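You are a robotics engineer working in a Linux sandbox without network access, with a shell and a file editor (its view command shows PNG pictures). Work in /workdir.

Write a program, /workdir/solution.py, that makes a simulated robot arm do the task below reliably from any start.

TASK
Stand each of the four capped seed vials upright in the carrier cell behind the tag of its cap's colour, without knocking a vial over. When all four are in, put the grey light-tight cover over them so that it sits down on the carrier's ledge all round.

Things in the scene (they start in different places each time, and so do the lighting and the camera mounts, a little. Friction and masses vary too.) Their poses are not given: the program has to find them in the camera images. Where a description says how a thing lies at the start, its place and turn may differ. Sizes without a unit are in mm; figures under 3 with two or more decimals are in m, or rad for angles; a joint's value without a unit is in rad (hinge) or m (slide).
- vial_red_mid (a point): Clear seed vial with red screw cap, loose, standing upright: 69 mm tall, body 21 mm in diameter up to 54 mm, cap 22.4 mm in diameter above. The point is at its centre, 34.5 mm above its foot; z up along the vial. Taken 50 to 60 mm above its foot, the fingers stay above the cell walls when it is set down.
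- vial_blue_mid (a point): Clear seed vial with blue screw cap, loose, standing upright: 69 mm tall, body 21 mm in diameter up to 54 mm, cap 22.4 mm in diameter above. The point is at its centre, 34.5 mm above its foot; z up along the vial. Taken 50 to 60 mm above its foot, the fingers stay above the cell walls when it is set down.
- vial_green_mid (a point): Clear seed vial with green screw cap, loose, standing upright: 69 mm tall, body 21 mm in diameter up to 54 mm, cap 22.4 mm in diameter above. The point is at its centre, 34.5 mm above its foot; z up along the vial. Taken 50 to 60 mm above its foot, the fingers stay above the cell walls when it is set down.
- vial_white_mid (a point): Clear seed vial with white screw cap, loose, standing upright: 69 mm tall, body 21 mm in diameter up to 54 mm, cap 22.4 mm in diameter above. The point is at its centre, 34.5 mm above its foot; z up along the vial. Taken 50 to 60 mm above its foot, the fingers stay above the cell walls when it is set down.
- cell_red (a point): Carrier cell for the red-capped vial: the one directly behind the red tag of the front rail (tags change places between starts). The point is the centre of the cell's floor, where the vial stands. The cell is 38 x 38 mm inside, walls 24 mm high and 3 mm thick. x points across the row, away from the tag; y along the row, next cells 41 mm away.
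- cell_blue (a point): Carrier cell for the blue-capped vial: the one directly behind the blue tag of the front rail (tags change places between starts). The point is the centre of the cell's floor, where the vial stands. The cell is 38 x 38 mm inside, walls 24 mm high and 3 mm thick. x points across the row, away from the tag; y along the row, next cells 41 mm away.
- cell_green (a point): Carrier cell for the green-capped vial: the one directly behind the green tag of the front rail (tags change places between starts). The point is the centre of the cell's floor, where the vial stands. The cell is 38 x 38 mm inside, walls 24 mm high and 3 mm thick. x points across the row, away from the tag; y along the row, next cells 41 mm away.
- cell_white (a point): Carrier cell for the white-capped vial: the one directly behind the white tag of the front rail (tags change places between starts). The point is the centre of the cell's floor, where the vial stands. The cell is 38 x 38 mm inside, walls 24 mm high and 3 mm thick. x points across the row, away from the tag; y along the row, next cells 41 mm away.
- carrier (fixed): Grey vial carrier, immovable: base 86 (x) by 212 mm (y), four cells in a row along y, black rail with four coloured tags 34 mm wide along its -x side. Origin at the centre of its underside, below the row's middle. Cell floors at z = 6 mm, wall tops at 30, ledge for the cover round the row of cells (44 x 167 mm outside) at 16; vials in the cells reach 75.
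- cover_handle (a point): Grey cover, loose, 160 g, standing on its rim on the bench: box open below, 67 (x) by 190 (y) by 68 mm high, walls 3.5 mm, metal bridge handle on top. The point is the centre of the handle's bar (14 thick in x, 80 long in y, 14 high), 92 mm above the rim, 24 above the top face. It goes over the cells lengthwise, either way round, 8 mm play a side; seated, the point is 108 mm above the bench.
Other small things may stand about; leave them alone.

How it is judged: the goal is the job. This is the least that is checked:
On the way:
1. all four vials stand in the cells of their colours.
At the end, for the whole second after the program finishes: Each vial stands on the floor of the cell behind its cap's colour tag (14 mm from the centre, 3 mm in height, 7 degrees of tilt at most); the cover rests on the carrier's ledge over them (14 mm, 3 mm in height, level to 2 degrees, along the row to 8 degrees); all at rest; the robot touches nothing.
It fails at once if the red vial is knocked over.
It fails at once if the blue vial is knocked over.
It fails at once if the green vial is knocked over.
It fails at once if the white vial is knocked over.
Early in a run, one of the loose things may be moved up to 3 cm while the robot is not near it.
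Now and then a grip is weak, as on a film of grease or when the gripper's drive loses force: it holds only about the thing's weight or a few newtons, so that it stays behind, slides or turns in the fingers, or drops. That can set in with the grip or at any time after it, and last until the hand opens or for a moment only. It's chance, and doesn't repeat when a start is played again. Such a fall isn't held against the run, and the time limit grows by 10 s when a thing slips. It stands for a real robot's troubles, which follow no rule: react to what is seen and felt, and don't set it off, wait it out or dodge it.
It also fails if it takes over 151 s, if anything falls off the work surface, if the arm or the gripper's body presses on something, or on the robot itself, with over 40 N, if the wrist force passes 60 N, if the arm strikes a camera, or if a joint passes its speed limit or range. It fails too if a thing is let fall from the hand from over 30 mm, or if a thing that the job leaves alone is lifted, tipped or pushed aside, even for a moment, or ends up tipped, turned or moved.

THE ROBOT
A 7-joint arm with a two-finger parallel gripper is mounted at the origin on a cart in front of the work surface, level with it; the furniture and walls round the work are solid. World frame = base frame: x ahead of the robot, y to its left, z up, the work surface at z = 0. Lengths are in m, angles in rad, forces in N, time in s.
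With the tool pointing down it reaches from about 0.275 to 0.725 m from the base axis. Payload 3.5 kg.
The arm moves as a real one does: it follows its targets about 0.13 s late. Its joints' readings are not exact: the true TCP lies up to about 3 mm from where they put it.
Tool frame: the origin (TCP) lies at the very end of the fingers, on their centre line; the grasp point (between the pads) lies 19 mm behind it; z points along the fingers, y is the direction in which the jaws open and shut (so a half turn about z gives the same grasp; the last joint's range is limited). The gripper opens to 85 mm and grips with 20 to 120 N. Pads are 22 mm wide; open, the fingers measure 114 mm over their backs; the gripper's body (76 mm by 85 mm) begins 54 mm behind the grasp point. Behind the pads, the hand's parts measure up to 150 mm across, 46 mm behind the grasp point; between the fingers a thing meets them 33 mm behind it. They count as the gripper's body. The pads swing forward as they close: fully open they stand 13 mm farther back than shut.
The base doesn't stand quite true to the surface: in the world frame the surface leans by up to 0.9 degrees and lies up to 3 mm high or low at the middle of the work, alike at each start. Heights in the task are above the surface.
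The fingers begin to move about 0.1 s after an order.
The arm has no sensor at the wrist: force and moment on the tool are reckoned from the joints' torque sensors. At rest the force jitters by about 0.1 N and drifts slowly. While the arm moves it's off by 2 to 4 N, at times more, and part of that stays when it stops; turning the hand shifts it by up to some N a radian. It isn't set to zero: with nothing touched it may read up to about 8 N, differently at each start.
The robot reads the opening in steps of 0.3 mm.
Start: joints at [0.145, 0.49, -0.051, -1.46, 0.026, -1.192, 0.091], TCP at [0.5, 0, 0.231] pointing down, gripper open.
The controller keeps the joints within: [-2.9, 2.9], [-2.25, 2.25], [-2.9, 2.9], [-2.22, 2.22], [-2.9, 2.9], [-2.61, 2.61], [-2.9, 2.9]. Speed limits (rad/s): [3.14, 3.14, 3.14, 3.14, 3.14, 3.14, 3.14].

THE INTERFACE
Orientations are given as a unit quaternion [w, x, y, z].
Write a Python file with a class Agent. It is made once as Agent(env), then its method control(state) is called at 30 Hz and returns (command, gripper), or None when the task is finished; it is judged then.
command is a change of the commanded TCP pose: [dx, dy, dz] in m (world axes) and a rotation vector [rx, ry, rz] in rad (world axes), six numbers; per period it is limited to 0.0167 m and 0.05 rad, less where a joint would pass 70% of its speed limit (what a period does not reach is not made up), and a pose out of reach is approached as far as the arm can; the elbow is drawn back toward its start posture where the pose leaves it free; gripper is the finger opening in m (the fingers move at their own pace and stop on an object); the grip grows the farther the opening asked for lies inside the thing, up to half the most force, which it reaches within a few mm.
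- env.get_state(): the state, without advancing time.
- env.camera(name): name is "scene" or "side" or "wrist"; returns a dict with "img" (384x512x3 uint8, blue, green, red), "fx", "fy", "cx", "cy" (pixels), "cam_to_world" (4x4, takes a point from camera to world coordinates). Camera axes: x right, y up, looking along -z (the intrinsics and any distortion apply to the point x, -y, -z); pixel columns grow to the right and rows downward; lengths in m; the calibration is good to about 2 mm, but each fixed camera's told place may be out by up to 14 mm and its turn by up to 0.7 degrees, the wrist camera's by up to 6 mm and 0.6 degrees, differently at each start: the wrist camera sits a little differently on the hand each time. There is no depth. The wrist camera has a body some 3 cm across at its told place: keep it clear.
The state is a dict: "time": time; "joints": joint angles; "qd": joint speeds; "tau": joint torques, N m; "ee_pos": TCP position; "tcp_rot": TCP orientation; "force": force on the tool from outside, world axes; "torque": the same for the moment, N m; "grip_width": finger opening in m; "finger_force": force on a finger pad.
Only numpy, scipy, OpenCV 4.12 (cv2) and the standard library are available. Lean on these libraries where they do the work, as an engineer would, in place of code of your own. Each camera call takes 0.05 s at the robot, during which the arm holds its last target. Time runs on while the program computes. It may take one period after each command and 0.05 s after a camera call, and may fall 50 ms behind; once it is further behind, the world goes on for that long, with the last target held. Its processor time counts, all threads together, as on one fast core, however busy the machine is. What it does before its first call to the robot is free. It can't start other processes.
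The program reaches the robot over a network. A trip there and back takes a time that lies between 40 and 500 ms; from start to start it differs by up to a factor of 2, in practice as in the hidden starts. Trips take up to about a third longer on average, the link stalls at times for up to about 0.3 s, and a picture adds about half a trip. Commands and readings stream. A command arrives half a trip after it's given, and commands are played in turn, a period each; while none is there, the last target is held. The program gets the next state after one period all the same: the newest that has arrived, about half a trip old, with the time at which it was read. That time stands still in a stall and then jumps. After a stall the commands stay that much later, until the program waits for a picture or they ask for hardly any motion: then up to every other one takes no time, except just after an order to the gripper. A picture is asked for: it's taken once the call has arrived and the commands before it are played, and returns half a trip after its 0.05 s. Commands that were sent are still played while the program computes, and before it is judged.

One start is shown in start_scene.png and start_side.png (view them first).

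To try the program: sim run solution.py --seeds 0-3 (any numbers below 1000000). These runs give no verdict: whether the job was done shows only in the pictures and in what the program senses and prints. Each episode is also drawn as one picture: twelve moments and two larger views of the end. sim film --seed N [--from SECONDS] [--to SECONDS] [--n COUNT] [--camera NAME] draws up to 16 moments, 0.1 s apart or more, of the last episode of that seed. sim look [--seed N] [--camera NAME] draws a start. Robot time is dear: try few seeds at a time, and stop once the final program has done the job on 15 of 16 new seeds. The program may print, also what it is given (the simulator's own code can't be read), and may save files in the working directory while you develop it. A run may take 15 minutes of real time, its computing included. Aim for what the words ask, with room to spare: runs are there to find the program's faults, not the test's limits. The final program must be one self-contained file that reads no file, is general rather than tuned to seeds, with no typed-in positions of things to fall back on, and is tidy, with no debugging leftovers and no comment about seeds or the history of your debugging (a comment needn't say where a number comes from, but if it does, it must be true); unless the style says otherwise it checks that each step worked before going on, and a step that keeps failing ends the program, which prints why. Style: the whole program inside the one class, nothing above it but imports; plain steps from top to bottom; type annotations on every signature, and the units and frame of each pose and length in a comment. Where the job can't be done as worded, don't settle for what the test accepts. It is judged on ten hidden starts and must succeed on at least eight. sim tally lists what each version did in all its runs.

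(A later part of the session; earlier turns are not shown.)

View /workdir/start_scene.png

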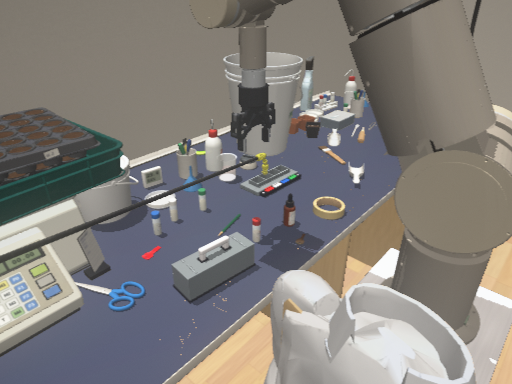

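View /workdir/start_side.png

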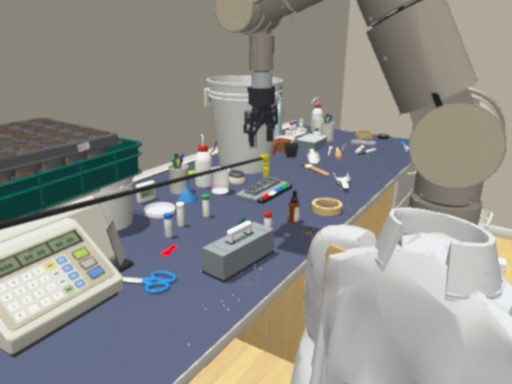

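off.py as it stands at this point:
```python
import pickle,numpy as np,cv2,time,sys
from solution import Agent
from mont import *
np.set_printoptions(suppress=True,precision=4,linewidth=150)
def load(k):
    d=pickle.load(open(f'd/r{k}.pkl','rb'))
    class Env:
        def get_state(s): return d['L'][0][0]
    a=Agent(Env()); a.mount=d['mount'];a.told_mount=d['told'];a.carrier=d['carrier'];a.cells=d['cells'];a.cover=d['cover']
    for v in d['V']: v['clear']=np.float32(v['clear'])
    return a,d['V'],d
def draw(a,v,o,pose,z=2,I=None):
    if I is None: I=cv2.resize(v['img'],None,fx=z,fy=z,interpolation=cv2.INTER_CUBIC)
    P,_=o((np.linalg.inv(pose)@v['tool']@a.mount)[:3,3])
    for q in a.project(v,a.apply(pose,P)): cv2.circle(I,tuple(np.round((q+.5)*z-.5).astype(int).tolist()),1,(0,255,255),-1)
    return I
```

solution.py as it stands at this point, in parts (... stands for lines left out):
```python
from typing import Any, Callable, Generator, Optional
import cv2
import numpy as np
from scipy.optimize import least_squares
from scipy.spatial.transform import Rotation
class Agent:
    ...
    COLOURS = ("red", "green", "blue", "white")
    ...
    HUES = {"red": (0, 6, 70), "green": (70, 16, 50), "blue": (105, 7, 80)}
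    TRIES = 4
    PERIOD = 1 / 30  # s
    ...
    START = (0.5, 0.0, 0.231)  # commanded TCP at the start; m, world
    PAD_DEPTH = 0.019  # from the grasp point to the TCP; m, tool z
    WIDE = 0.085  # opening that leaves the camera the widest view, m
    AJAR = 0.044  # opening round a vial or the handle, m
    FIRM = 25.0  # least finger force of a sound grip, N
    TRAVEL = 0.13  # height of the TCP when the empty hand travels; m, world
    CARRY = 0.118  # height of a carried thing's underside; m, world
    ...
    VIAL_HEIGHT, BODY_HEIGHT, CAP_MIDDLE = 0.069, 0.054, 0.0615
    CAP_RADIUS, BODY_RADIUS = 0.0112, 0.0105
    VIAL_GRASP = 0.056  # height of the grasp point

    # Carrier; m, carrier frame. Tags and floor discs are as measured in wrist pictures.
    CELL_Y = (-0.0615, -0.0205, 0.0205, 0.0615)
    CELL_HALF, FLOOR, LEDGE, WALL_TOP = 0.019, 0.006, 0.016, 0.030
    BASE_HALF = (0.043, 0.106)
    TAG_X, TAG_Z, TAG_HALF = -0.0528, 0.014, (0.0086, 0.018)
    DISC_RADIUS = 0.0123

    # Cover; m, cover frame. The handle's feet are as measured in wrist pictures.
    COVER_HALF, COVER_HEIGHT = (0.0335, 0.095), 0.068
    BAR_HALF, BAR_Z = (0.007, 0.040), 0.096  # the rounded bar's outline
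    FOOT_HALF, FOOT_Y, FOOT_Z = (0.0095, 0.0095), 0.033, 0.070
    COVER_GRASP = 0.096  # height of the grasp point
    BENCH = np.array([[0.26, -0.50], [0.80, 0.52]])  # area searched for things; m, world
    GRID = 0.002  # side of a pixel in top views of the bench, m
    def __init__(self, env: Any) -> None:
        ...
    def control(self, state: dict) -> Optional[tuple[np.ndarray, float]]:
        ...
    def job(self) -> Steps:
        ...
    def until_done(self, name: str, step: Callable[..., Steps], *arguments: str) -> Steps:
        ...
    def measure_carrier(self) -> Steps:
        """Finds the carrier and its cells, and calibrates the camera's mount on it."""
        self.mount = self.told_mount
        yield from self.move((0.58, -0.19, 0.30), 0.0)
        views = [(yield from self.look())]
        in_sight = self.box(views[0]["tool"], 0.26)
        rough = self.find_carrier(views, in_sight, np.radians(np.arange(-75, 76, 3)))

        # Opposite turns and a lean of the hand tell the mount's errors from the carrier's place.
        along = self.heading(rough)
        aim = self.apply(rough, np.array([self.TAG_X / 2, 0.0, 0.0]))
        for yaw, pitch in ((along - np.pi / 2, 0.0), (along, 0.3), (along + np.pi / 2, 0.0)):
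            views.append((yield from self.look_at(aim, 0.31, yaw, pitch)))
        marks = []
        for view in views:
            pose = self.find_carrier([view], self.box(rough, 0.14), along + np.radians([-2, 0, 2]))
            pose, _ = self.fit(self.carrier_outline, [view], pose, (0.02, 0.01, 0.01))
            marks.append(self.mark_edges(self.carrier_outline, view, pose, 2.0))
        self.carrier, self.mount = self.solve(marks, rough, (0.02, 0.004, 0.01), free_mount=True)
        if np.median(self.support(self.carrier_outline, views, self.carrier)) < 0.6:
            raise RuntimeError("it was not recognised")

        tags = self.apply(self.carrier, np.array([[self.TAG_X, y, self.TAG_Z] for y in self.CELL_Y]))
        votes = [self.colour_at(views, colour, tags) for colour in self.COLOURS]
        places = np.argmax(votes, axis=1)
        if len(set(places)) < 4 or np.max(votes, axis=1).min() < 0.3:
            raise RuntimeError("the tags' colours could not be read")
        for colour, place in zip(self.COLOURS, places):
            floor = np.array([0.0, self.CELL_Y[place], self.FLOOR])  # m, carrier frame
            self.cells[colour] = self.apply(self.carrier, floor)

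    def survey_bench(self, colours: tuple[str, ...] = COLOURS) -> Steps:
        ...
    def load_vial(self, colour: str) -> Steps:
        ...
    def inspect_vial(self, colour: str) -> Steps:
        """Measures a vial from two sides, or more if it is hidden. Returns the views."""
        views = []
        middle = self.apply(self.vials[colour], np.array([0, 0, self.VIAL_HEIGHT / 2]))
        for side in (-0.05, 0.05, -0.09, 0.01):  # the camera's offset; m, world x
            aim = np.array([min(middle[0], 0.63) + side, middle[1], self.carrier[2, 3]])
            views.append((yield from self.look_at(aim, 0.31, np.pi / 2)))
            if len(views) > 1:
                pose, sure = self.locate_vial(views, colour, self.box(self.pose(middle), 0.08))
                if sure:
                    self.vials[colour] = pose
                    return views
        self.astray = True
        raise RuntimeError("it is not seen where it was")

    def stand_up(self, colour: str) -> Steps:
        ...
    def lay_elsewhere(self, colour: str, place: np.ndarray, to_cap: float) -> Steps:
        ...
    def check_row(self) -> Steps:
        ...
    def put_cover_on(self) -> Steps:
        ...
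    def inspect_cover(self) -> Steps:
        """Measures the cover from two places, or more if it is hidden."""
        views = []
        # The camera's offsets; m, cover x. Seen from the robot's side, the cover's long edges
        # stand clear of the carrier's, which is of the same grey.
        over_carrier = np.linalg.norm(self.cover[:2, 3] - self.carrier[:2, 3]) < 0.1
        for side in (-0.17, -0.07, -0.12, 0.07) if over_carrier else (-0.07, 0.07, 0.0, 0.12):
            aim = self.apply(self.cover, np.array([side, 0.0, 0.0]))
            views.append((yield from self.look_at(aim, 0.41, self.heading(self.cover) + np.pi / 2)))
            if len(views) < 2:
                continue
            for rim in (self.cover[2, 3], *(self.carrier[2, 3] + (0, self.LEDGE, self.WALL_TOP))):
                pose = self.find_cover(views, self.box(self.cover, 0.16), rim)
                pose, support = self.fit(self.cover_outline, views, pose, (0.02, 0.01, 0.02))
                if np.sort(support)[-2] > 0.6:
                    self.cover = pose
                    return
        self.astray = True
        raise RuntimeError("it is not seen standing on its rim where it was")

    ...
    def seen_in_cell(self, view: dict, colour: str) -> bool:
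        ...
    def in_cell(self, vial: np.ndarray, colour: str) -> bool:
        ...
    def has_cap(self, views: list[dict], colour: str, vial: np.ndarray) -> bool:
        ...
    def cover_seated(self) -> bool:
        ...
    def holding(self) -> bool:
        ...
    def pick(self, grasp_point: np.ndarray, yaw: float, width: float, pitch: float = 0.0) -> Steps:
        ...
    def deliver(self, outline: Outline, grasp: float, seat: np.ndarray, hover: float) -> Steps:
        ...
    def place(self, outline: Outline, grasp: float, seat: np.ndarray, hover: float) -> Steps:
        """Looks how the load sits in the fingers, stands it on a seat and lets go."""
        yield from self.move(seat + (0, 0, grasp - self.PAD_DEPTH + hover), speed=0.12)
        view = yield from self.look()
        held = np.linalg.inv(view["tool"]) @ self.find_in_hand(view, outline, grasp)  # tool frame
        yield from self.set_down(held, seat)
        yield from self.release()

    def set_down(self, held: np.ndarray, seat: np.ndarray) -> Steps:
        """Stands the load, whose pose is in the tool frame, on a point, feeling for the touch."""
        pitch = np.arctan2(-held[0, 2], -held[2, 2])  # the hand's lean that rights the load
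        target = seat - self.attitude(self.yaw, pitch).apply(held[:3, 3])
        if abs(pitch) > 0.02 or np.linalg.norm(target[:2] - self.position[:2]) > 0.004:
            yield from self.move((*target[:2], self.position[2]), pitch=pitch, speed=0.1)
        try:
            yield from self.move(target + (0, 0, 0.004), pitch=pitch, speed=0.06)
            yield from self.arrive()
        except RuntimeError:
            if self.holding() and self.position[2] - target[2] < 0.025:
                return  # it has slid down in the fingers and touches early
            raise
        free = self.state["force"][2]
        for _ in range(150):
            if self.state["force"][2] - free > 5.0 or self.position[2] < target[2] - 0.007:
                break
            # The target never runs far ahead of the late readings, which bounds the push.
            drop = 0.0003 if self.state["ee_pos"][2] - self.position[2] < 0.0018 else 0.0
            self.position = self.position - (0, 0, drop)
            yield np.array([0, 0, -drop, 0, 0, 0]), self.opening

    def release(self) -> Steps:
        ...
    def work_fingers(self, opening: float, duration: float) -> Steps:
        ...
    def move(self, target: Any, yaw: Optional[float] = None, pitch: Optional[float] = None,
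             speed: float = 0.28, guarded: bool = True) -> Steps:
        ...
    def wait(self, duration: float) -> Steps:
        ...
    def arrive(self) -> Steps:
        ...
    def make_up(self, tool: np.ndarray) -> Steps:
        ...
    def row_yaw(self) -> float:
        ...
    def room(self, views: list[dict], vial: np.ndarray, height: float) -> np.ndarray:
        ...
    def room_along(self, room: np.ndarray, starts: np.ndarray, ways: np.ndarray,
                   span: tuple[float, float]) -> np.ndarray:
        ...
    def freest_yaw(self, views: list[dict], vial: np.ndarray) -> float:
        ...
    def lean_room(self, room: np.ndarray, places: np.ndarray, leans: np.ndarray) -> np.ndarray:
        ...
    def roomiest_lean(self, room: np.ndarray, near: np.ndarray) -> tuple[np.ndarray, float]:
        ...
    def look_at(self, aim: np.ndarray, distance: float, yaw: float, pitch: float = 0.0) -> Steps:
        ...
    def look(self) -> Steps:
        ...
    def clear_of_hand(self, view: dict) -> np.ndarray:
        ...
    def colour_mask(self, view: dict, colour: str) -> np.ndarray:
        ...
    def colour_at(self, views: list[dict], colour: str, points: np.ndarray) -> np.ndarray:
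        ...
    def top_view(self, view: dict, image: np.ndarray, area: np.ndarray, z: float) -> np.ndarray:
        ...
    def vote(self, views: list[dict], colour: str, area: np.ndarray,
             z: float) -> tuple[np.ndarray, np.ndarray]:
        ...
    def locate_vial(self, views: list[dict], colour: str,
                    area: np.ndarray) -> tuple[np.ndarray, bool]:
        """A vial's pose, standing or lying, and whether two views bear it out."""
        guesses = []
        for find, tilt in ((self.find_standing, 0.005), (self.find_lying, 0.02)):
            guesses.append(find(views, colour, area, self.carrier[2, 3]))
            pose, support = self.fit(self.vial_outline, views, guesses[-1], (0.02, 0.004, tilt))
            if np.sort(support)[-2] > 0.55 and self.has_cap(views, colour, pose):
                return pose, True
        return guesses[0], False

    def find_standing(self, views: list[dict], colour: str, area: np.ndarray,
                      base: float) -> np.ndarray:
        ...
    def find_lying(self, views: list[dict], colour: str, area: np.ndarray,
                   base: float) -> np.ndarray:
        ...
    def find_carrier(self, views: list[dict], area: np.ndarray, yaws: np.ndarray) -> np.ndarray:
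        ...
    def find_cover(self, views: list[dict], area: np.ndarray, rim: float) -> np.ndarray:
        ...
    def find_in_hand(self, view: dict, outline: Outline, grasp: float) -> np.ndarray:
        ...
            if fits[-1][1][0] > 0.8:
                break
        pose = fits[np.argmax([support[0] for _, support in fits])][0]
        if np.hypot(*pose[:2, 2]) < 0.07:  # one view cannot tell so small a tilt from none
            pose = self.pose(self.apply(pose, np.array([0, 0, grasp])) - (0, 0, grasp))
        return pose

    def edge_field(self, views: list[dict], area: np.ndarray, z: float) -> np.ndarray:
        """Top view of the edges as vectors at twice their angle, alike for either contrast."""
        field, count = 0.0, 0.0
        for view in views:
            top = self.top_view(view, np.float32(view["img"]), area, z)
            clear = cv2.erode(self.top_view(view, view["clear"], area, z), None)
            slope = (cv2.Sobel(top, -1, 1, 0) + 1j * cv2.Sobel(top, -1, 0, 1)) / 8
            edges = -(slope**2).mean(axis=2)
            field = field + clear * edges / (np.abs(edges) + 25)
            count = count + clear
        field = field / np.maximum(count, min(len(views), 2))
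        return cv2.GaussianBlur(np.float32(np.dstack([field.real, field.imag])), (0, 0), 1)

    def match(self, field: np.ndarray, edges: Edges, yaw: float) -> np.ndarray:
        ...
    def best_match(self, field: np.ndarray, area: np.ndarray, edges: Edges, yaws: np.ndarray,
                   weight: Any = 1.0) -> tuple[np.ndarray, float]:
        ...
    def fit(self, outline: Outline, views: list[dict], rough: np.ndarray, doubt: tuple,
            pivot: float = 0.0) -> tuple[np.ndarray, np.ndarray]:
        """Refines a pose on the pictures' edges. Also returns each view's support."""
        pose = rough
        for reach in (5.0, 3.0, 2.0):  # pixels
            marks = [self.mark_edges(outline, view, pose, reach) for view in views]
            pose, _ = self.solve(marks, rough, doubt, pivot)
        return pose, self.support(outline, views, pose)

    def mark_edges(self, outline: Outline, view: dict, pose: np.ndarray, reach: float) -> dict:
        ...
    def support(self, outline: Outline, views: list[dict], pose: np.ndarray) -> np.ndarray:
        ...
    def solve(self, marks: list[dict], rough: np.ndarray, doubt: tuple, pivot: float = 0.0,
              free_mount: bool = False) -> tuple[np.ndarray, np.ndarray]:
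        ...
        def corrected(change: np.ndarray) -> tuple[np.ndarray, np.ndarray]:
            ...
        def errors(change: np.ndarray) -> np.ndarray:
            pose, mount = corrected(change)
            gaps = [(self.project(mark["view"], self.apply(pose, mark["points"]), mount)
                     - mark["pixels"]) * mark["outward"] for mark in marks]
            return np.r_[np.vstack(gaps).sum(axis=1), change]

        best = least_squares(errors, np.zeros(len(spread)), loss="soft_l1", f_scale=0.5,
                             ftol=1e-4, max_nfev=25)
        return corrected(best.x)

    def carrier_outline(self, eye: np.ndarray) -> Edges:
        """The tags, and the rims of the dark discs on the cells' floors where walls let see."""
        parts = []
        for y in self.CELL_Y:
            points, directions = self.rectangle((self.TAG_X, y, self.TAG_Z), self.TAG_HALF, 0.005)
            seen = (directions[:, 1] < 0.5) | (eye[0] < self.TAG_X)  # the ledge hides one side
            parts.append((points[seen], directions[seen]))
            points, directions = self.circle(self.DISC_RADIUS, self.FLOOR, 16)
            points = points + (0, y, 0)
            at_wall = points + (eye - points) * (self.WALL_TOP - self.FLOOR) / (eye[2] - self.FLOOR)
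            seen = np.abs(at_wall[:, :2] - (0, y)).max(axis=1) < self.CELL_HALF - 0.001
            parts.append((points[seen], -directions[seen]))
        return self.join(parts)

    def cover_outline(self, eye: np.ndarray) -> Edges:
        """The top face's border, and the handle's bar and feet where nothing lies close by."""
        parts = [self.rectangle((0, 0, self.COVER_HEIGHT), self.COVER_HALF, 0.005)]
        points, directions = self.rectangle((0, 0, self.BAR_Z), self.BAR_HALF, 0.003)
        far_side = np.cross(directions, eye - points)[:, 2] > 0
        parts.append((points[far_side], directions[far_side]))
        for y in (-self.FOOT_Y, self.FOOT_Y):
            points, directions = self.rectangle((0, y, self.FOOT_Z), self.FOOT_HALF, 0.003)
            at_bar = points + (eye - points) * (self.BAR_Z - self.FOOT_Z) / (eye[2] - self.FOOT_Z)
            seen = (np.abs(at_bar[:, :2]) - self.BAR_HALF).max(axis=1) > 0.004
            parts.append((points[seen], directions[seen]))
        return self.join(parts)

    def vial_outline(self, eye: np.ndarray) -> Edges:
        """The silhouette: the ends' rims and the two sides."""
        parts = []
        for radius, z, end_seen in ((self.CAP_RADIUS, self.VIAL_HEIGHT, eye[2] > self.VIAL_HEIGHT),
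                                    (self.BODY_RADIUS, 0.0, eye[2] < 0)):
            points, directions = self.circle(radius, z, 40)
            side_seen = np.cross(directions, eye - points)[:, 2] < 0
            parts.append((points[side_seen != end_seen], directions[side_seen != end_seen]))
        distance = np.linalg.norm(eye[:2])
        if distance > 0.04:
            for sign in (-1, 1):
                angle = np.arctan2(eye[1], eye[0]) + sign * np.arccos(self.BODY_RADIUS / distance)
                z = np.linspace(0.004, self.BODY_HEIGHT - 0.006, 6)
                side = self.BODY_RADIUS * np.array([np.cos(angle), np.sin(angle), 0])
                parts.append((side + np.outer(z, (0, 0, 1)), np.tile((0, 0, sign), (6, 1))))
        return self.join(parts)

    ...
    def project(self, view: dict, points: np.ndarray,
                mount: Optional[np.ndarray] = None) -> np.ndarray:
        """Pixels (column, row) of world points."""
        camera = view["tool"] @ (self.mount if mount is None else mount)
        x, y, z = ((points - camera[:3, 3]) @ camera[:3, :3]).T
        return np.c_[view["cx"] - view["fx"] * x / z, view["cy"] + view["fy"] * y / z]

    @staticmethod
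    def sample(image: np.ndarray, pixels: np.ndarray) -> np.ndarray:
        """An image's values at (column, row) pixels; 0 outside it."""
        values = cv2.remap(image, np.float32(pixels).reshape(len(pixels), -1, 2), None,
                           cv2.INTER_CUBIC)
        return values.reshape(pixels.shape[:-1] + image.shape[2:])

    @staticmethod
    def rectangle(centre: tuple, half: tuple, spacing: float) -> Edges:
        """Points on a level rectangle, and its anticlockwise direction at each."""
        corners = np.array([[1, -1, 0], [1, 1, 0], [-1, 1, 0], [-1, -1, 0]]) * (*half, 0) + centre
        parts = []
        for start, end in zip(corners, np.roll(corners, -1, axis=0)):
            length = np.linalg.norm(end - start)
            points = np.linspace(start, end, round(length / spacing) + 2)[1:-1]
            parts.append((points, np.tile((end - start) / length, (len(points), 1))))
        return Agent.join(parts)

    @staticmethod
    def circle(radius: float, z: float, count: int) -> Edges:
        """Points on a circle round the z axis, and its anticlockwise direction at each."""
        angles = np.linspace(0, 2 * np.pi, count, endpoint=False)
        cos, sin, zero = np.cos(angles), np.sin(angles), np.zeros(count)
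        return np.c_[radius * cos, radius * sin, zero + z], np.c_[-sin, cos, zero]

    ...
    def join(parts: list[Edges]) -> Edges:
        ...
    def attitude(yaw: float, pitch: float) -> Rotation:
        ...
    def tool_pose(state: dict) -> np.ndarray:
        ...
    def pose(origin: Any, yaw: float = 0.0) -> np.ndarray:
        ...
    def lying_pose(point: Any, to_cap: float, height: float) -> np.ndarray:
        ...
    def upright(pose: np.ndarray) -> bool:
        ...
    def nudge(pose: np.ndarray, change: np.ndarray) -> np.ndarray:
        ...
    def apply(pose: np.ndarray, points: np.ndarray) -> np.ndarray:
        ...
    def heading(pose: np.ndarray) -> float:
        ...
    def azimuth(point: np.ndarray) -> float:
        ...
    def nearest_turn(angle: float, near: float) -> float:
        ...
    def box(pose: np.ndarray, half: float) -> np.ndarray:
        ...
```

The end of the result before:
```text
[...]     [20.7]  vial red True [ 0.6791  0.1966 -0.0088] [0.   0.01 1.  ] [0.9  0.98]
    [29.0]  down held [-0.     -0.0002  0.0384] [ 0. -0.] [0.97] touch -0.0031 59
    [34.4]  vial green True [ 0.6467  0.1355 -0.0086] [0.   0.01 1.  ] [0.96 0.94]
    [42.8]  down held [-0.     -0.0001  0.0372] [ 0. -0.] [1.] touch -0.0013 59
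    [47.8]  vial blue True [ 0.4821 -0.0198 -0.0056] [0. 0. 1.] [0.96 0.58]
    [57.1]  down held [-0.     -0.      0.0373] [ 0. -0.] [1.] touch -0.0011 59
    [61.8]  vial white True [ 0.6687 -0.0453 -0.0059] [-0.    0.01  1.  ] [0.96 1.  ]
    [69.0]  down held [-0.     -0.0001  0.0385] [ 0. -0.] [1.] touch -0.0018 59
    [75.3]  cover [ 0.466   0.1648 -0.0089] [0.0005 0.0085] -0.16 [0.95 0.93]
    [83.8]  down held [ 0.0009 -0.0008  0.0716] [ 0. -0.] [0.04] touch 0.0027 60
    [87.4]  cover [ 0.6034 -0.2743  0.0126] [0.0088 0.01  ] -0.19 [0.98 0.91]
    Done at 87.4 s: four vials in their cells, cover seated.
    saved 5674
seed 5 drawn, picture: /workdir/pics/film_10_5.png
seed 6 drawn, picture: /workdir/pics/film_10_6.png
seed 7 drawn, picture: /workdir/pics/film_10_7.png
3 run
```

```bash
cd /workdir; python3 - <<'E'
from off import *
im=[]
for k,ts in ((2073,(20.0,33.2,47.4)),(5674,(47.6,80.5)),(2171,(24.5,))):
    a,V,d=load(k)
    q=np.array([l[0]['qd'] for l in d['L']]);j=abs(q).max(1).argmax();print(k,abs(q).max(0),d['L'][j][0]['time'],d['L'][j][1],d['L'][j][0]['joints'])
    for t in ts:
        v=min(V,key=lambda v:abs(v['t']-t)); print(v['t']); im.append(cv2.resize(v['img'],None,fx=1.3,fy=1.3,interpolation=cv2.INTER_CUBIC))
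mont(im,3)
E
```

View /workdir/m.png

```text
2073 [0.8333 0.7283 2.1005 1.416  1.9453 1.0978 1.7592] 5.7833 [ 0.6168 -0.2083  0.1694] [-0.4056  1.1236  0.8095 -0.3705 -0.6754 -2.0129  0.2001]
20.2167
33.5083
47.65
5674 [0.844  0.6953 2.0307 1.2466 1.9543 1.029  1.5375] 5.7667 [ 0.5888 -0.2783  0.1694] [-0.496   1.1227  0.7442 -0.3735 -0.6467 -1.9964  0.0997]
47.8167
81.8833
2171 [0.8702 0.6401 0.5305 1.2151 0.5118 0.8113 1.4566] 7.325 [ 0.5263 -0.2839  0.1676] [-0.5004  0.6939  0.303  -1.2977 -0.3157 -1.2435 -1.0025]
25.0167
```

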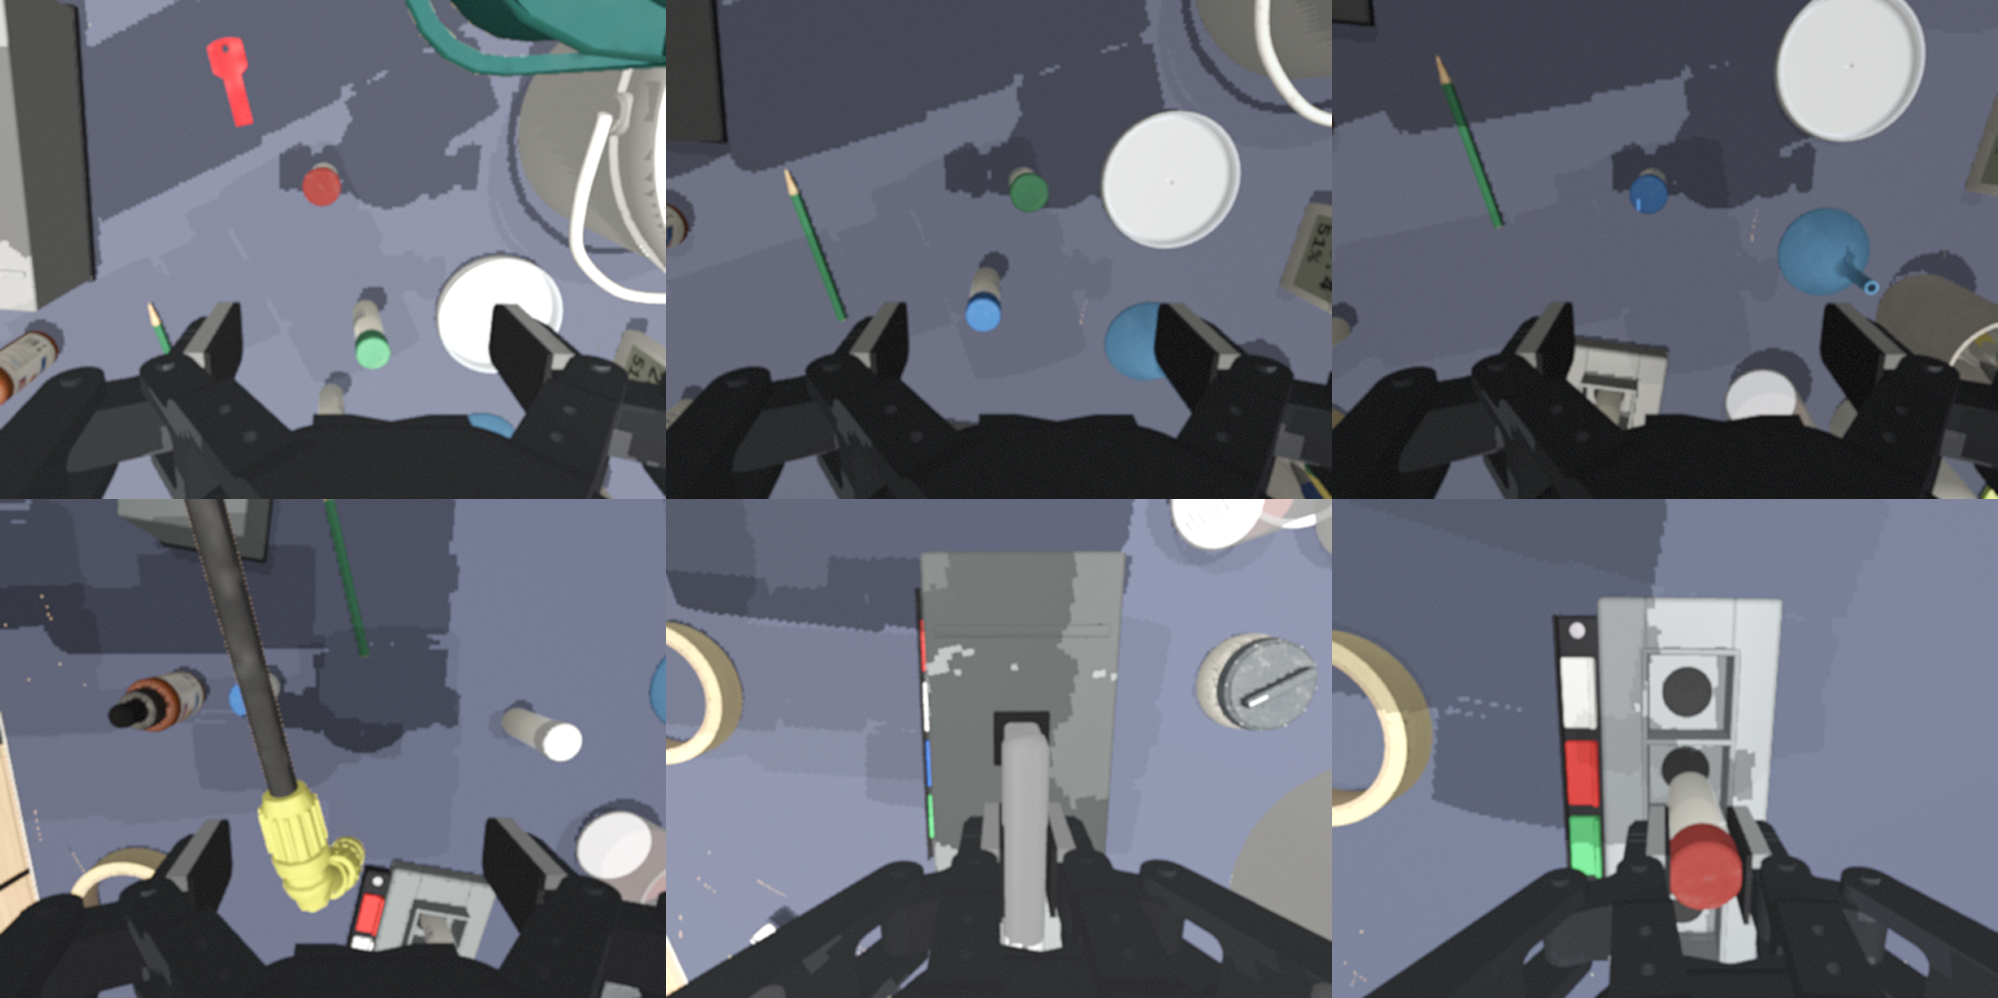

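```bash
cd /workdir; python3 - <<'E'
s=open('solution.py').read()
def rep(a,b):
    global s
    assert s.count(a)==1,a
    s=s.replace(a,b)
def cut(a,b,new):
    global s
    i=s.index(a);j=s.index(b,i);s=s[:i]+new+s[j:]
rep("(along, 0.3)","(along, -0.3)")
rep("""        for side in (-0.05, 0.05, -0.09, 0.01):  # the camera's offset; m, world x
            aim = np.array([min(middle[0], 0.63) + side, middle[1], self.carrier[2, 3]])
""","""        # The camera's offsets; m, world x. A far vial is seen from the robot's side only.
        far = np.hypot(*middle[:2]) > 0.64
        for side in (-0.135, -0.04, -0.085, 0.0) if far else (-0.05, 0.05, -0.1, 0.0):
            aim = np.array([middle[0] + side, middle[1], self.carrier[2, 3]])
""")
cut("        fits = []\n","    def edge_field",'''        best, best_support = None, -1.0
        for tilt in (0.003, 0.1):
            for slide in np.arange(0, 0.029, 0.004):
                drop = grasp - self.PAD_DEPTH + slide
                rough = self.pose(view["tool"][:3, 3] - (0, 0, drop), self.yaw - np.pi / 2)
                pose, support = self.fit(outline, [view], rough, (0.001, 0.003, tilt), pivot=grasp)
                if support[0] > 0.7:
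                    return pose
                if support[0] > best_support + 0.1:
                    best, best_support = pose, support[0]
        return best

''')
cut("            return np.r_[np.vstack(gaps)","    def carrier_outline",'''            # The arcsinh takes the weight off stray edges.
            return np.r_[0.5 * np.arcsinh(np.vstack(gaps).sum(axis=1) / 0.5), change]

        return corrected(least_squares(errors, np.zeros(len(spread)), ftol=1e-4, max_nfev=25).x)

''')
cut("        parts = []\n        for radius, z, end_seen","        distance = np",'''        points, directions = self.circle(self.CAP_RADIUS, self.VIAL_HEIGHT, 40)
        from_above = eye[2] > self.VIAL_HEIGHT
        seen = self.facing(eye, points, directions) != from_above
        parts = [(points[seen], directions[seen])]
        points, directions = self.circle(self.BODY_RADIUS, 0.0, 40)
        seen = self.facing(eye, points, directions) != (eye[2] < 0)
        if from_above:  # the cap hides some of the foot
            at_cap = self.toward(eye, points, self.BODY_HEIGHT)
            seen &= np.linalg.norm(at_cap, axis=1) > self.CAP_RADIUS + 0.003
        parts.append((points[seen], directions[seen]))
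''')
rep("if distance > 0.04:","if distance > 0.05:")
rep("""            at_wall = points + (eye - points) * (self.WALL_TOP - self.FLOOR) / (eye[2] - self.FLOOR)
            seen = np.abs(at_wall[:, :2] - (0, y))""","""            at_walls = self.toward(eye, points, self.WALL_TOP)
            seen = np.abs(at_walls - (0, y))""")
rep("""            at_bar = points + (eye - points) * (self.BAR_Z - self.FOOT_Z) / (eye[2] - self.FOOT_Z)
            seen = (np.abs(at_bar[:, :2])""","""            at_bar = self.toward(eye, points, self.BAR_Z)
            seen = (np.abs(at_bar)""")
rep("np.cross(directions, eye - points)[:, 2] > 0","~self.facing(eye, points, directions)")
rep('''    @staticmethod
    def join''','''    @staticmethod
    def facing(eye: np.ndarray, points: np.ndarray, directions: np.ndarray) -> np.ndarray:
        """Which points of a level outline have their outer side toward the eye."""
        return np.cross(directions, eye - points)[:, 2] < 0

    @staticmethod
    def toward(eye: np.ndarray, points: np.ndarray, z: float) -> np.ndarray:
        """The (x, y) at which the rays from points to the eye pass the height z."""
        share = (z - points[:, 2:]) / (eye[2] - points[:, 2:])
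        return (points + (eye - points) * share)[:, :2]

    @staticmethod
    def join''')
rep("    BASE_HALF = (0.043, 0.106)\n","    BASE_HALF = (0.043, 0.106)\n")
open('solution.py','w').write(s)
t=open('tail.py').read()
t=t.replace("    def set_down","    def find_in_hand(s,v,o,g):\n        r=super().find_in_hand(v,o,g); s.sup=s.support(o,[v],r).round(2); return r\n    def set_down")
open('tail.py','w').write(t)
E
cat > chk.py <<'E'
from off import *
for k in sys.argv[1:]:
    a,V,d=load(k);print('==',k);t=time.time();a.yaw=a.row_yaw()
    S=V[4:9]
    for c in a.COLOURS: a.vials[c],ok=a.locate_vial(S,c,a.BENCH)
    n=0
    for i,v in enumerate(V):
        if v['held']:
            L=[l for l in d['L'] if l[0]['time']>v['t']]; j=next(j for j,l in enumerate(L) if not l[3]); zt=L[j][0]['ee_pos'][2]
            if n<4:
                c=a.COLOURS[n];p,ok=a.locate_vial(V[i-2:i],c,a.box(a.vials[c],.08));o,g,seat=a.vial_outline,a.VIAL_GRASP,a.cells[c][2]
                print(c,ok,p[:3,3],a.support(o,V[i-2:i],p).round(2),int(a.seen_in_cell(V[i+1],c)),end=' ')
            else: o,g,seat=a.cover_outline,a.COVER_GRASP,a.carrier[2,3]+.016
            t=time.time();h=a.find_in_hand(v,o,g);H=np.linalg.inv(v['tool'])@h;print('hand',H[:3,3],H[:2,2].round(2),a.support(o,[v],h).round(2),'true',round(zt-seat,4),round(time.time()-t,2));n+=1
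E
python3 chk.py 2073 2171 5674 1421 9558
```

```text
== 2073
red False [ 0.6619  0.2183 -0.0043] [0.85 0.24] 1 hand [-0.0001 -0.0002  0.0405] [ 0. -0.] [0.97] true 0.0365 0.01
green False [ 0.696   0.1114 -0.0043] [0.94 0.38] 1 hand [-0.0015 -0.0004  0.0403] [ 0. -0.] [0.93] true 0.0364 0.02
blue False [ 0.6682  0.0347 -0.0043] [0.96 0.48] 1 hand [-0.0013 -0.0004  0.0394] [ 0. -0.] [0.93] true 0.0356 0.01
white True [ 0.4141 -0.0826 -0.0044] [0.96 0.94] 1 hand [-0.0022  0.0001  0.04  ] [ 0. -0.] [1.] true 0.0374 0.02
hand [-0.0012 -0.      0.0773] [ 0.   -0.01] [0.86] true 0.0741 0.02
== 2171
red True [ 0.566  -0.0804 -0.0024] [0.85 0.96] 1 hand [-0.0017 -0.      0.0399] [ 0. -0.] [0.83] true 0.0368 0.01
green True [ 0.6128  0.2077 -0.0052] [0.9  0.92] 1 hand [-0.002   0.0001  0.0413] [ 0. -0.] [0.9] true 0.038 0.02
blue True [ 0.4485 -0.0114 -0.0023] [0.9  0.92] 1 hand [-0.0022  0.0004  0.0405] [ 0. -0.] [0.87] true 0.0377 0.02
white True [ 0.6442  0.1476 -0.0044] [0.96 1.  ] 1 hand [-0.0016 -0.0001  0.0407] [ 0. -0.] [0.93] true 0.0374 0.02
hand [-0.0014 -0.0001  0.0777] [ 0. -0.] [0.8] true 0.0749 0.02
== 5674
red True [ 0.6792  0.1967 -0.0087] [0.9 1. ] 1 hand [-0.0008 -0.0002  0.0394] [ 0. -0.] [0.97] true 0.0354 0.01
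green True [ 0.6466  0.1357 -0.0082] [0.96 0.97] 1 hand [-0.0017 -0.0001  0.0394] [ 0. -0.] [1.] true 0.0359 0.01
blue True [ 0.4821 -0.0197 -0.0057] [0.94 0.6 ] 1 hand [-0.0016  0.0006  0.0395] [ 0. -0.] [1.] true 0.0362 0.01
white True [ 0.6687 -0.0452 -0.0059] [0.96 1.  ] 1 hand [-0.0013 -0.0004  0.0402] [ 0. -0.] [1.] true 0.0367 0.01
hand [-0.0016 -0.0001  0.0764] [ 0. -0.] [0.7] true 0.0743 0.03
== 1421
red True [ 0.6672  0.1184 -0.0053] [0.96 1.  ] 1 hand [-0.0013 -0.0013  0.0386] [0. 0.] [0.97] true 0.036 0.02
green True [ 0.7003  0.0271 -0.0054] [0.92 1.  ] 1 hand [-0.002  -0.001   0.0388] [0. 0.] [0.93] true 0.0353 0.02
blue True [ 0.4368  0.0456 -0.0034] [0.94 0.98] 1 hand [-0.0017 -0.0011  0.0393] [ 0. -0.] [0.9] true 0.0363 0.02
white True [ 0.4956 -0.0004 -0.0025] [1.   0.98] 1 hand [-0.0018 -0.0012  0.0398] [0. 0.] [1.] true 0.0374 0.02
hand [-0.0011 -0.0012  0.0774] [ 0. -0.] [0.73] true 0.0754 0.02
== 9558
red True [ 0.5649  0.2149 -0.0058] [0.98 1.  ] 1 hand [-0.0015 -0.0002  0.041 ] [0. 0.] [1.] true 0.0375 0.01
green True [ 0.4545 -0.0276 -0.0039] [0.96 0.94] 1 hand [-0.0021 -0.0001  0.0395] [ 0. -0.] [1.] true 0.0365 0.01
blue True [ 0.6017 -0.1776 -0.0037] [0.92 0.98] 1 hand [-0.0022 -0.0001  0.0385] [ 0. -0.] [1.] true 0.0347 0.01
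white True [ 0.415   0.0647 -0.0033] [1.   0.98] 1 hand [-0.0019 -0.0003  0.0396] [ 0. -0.] [1.] true 0.0372 0.01
hand [-0.0009 -0.0002  0.0778] [ 0. -0.] [0.8] true 0.0756 0.02
hand [-0.0034 -0.0002  0.0876] [ 0. -0.] [0.82] true 0.0856 0.03
```

```bash
cd /workdir; python3 - <<'E'
from off import *
a,V,d=load(2073);im=[]
for c in a.COLOURS: a.vials[c],ok=a.locate_vial(V[4:9],c,a.BENCH);print(c,a.vials[c][:3,3])
for i,c in ((9,'red'),(13,'green')):
    for vs in (V[i:i+2],V[i:i+1],V[i+1:i+2]):
        g=a.find_standing(vs,c,a.box(a.vials[c],.08),a.carrier[2,3]);p,s=a.fit(a.vial_outline,vs,g,(.02,.004,.005));print(g[:3,3],p[:3,3],s)
        if len(vs)==2:
          for v in vs:
            u=a.project(v,a.apply(p,np.array([[0,0,.05]])))[0].astype(int)*6;im.append(draw(a,v,a.vial_outline,p,6)[u[1]-200:u[1]+200,u[0]-200:u[0]+200])
          print([min(d['L'],key=lambda l:abs(l[0]['time']-v['t']))[0]['joints'].round(2) for v in vs])
mont(im,4)
E
```

View /workdir/m.png

```text
red [ 0.6619  0.2163 -0.0062]
green [ 0.696   0.1094 -0.0092]
blue [ 0.6702  0.0347 -0.0056]
white [ 0.4137 -0.0803 -0.006 ]
[ 0.6619  0.2183 -0.0043] [ 0.6633  0.2171 -0.0097] [0.9423 0.44  ]
[array([ 0.34,  0.78,  0.11, -1.13, -0.08, -1.24, -1.11]), array([ 0.25,  1.  ,  0.31, -0.64, -0.26, -1.52, -1.13])]
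[ 0.6599  0.2183 -0.0043] [ 0.6635  0.217  -0.0102] [0.9423]
[ 0.6639  0.2203 -0.0043] [ 0.6636  0.22   -0.0054] [1.]
[ 0.696   0.1114 -0.0043] [ 0.6968  0.1096 -0.0094] [0.9615 0.5294]
[array([ 0.16,  0.72,  0.13, -1.25, -0.09, -1.19, -1.27]), array([ 0.09,  0.96,  0.31, -0.74, -0.25, -1.47, -1.27])]
[ 0.694   0.1114 -0.0043] [ 0.6974  0.1093 -0.0107] [0.9615]
[ 0.696   0.1114 -0.0043] [ 0.6962  0.1114 -0.0084] [1.]
```

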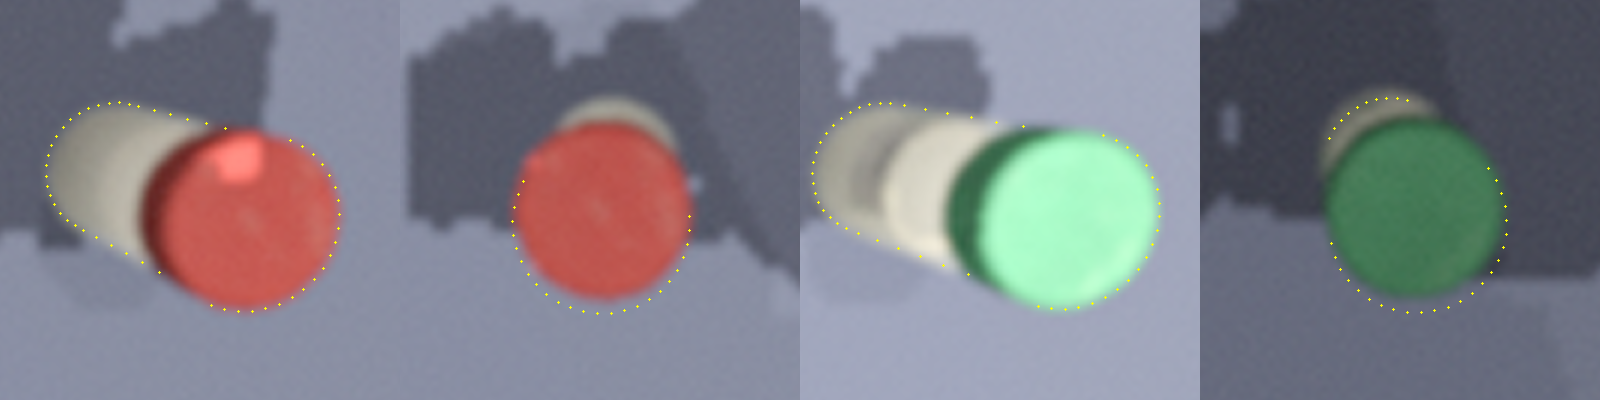

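```bash
cd /workdir; python3 - <<'E'
s=open('solution.py').read()
def rep(a,b):
    global s
    assert s.count(a)==1,a
    s=s.replace(a,b)
rep("""        return pose, self.support(outline, views, pose)
""","""        if len(views) == 1:
            return pose, self.support(outline, views, pose)
        # The arm's readings err by a few mm between postures, so each view is checked by itself.
        alone = [self.fit(outline, [view], pose, (0.002, 0.001, 0.002))[1] for view in views]
        return pose, np.concatenate(alone)
""")
rep("np.sort(support)[-2] > 0.55","np.sort(support)[-2] > 0.65")
rep("np.sort(support)[-2] > 0.6:","np.sort(support)[-2] > 0.65:")
rep("target + (0, 0, 0.004), pitch","target + (0, 0, 0.003), pitch")
rep("target[2] - 0.007:","target[2] - 0.008:")
open('solution.py','w').write(s)
E
python3 chk.py 2073 | cut -c1-70
cat > drop.py <<'E'


Logged = Agent
class Agent(Logged):
    t0=None; n=0
    def deliver(s,*a):
        s.n+=1
        if s.n==NTH: s.t0=s.state['time']+DELAY
        yield from super().deliver(*a)
    def control(s,st):
        r=super().control(st)
        if r is not None and s.t0 and s.t0<st['time']<s.t0+.3 and s.gripping: r=(r[0],s.opening+.0105)
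        return r
E
mk(){ cat solution.py tail.py > dbg.py; sed "s/NTH/$1/;s/DELAY/$2/" drop.py | cat dbg.py - > dtest.py; }; mk 1 1.6; sim run dtest.py --seeds 8-9
```

```text
== 2073
red True [ 0.6633  0.2171 -0.0097] [0.94 0.44] 1 hand [-0.0001 -0.0002
green True [ 0.6974  0.1087 -0.0096] [0.24 0.98] 1 hand [-0.0015 -0.00
blue True [ 0.6691  0.034  -0.0077] [0.94 0.53] 1 hand [-0.0013 -0.000
white True [ 0.4141 -0.0826 -0.0044] [0.96 0.94] 1 hand [-0.0022  0.00
hand [-0.0012 -0.      0.0773] [ 0.   -0.01] [0.86] true 0.0741 0.02
seed 8: ran (73.06 s, 10.16 s of it while the program computed)
  peaks (forces smoothed over 0.04 s; joint_speed as a share of its limit): {'wrist_N': 4.79, 'joint_speed': 0.54}
  printed:
    [8.2] carrier [ 0.6109 -0.1675 -0.0042] 0.19 mount [0.0025 0.0005 0.0036] lag 0.23
    [19.9]  vial red False [ 0.495  -0.0375 -0.0042] [0. 0. 1.] [0.24 0.34]
    [21.4]  vial red True [ 0.4944 -0.0396 -0.0041] [-0.  0.  1.] [0.98 0.6  0.94]
    [25.6]  WEAK [ 0.6001 -0.1719  0.1536] 0.0
    26.0 s, red vial: it slipped out of the fingers
    [33.9]  vial red True [ 0.5745 -0.2516  0.0098] [-0.19  0.98  0.01] [0.85 0.   0.   0.   0.67]
    [38.3]  vial red False [ 0.5719 -0.1917 -0.0042] [0. 0. 1.] [0.58 0.52]
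    [39.8]  vial red False [ 0.5519 -0.1937 -0.0042] [0. 0. 1.] [0.58 0.56 0.6 ]
    [41.1]  vial red False [ 0.5579 -0.1977 -0.0042] [0. 0. 1.] [0.5  0.58 0.5  0.58]
    41.1 s, red vial: it is not seen where it was
    [48.8]  vial red True [ 0.5765 -0.256   0.0037] [-0.22  0.98 -0.  ] [0.88 0.   0.   0.   0.79]
    [53.1]  vial red False [ 0.5709 -0.1923 -0.0042] [0. 0. 1.] [0.62 0.5 ]
    [54.6]  vial red False [ 0.5529 -0.2003 -0.0042] [0. 0. 1.] [0.56 0.58 0.65]
    [55.9]  vial red False [ 0.5569 -0.2003 -0.0042] [0. 0. 1.] [0.56 0.6  0.65 0.54]
    55.9 s, red vial: it is not seen where it was
    [63.6]  vial red True [ 0.5759 -0.2561  0.0045] [-0.19  0.98 -0.  ] [0.85 0.   0.   0.   0.81]
    [68.2]  vial red False [ 0.5714 -0.1922 -0.0042] [0. 0. 1.] [0.64 0.64]
    [69.7]  vial red False [ 0.5534 -0.2002 -0.0042] [0. 0. 1.] [0.56 0.48 0.49]
    [71.0]  vial red False [ 0.5574 -0.2002 -0.0042] [0. 0. 1.] [0.48 0.48 0.35 0.58]
    71.0 s, red vial: it is not seen where it was
    Stopped at 71.7 s: red vial: failed 4 times
    saved 3373
seed 9: ran (72.93 s, 9.93 s of it while the program computed)
  peaks (forces smoothed over 0.04 s; joint_speed as a share of its limit): {'wrist_N': 3.94, 'joint_speed': 0.56}
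  printed:
    [8.1] carrier [ 0.6058 -0.235  -0.0032] 0.189 mount [ 0.0006 -0.0032  0.0036] lag 0.23
    [19.6]  vial red True [ 0.6912  0.0501 -0.0062] [-0.  0.  1.] [1.   0.92]
    [24.6]  WEAK [ 0.6587 -0.102   0.156 ] 0.0
    25.0 s, red vial: it slipped out of the fingers
    [32.9]  vial red True [ 0.5565 -0.2519  0.0069] [ 0.17 -0.99 -0.02] [0.9  0.   0.   0.   0.92]
    [37.4]  vial red False [ 0.6424 -0.2199 -0.0032] [0. 0. 1.] [0.48 0.58]
    [38.9]  vial red False [ 0.6404 -0.2199 -0.0032] [0. 0. 1.] [0.5  0.5  0.52]
    [40.2]  vial red False [ 0.6424 -0.2199 -0.0032] [0. 0. 1.] [0.54 0.44 0.54 0.56]
    40.2 s, red vial: it is not seen where it was
    [48.0]  vial red True [ 0.5566 -0.2524  0.006 ] [ 0.18 -0.98 -0.02] [0.87 0.   0.   0.   0.87]
    [52.7]  vial red False [ 0.6428 -0.2203 -0.0032] [0. 0. 1.] [0.52 0.56]
    [54.2]  vial red False [ 0.6408 -0.2203 -0.0032] [0. 0. 1.] [0.5  0.54 0.54]
    [55.5]  vial red False [ 0.6428 -0.2203 -0.0032] [0. 0. 1.] [0.54 0.54 0.54 0.7 ]
    55.5 s, red vial: it is not seen where it was
    [63.5]  vial red True [ 0.5563 -0.2522  0.0066] [ 0.19 -0.98 -0.02] [0.9  0.   0.   0.   0.85]
    [68.1]  vial red False [ 0.6429 -0.2201 -0.0032] [0. 0. 1.] [0.56 0.52]
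    [69.6]  vial red False [ 0.6409 -0.2201 -0.0032] [0. 0. 1.] [0.54 0.58 0.5 ]
    [70.9]  vial red False [ 0.6429 -0.2201 -0.0032] [0. 0. 1.] [0.48 0.56 0.52 0.62]
    70.9 s, red vial: it is not seen where it was
    Stopped at 71.6 s: red vial: failed 4 times
    saved 6605
seed 8 drawn, picture: /workdir/pics/film_12_8.png
seed 9 drawn, picture: /workdir/pics/film_12_9.png
2 run
```

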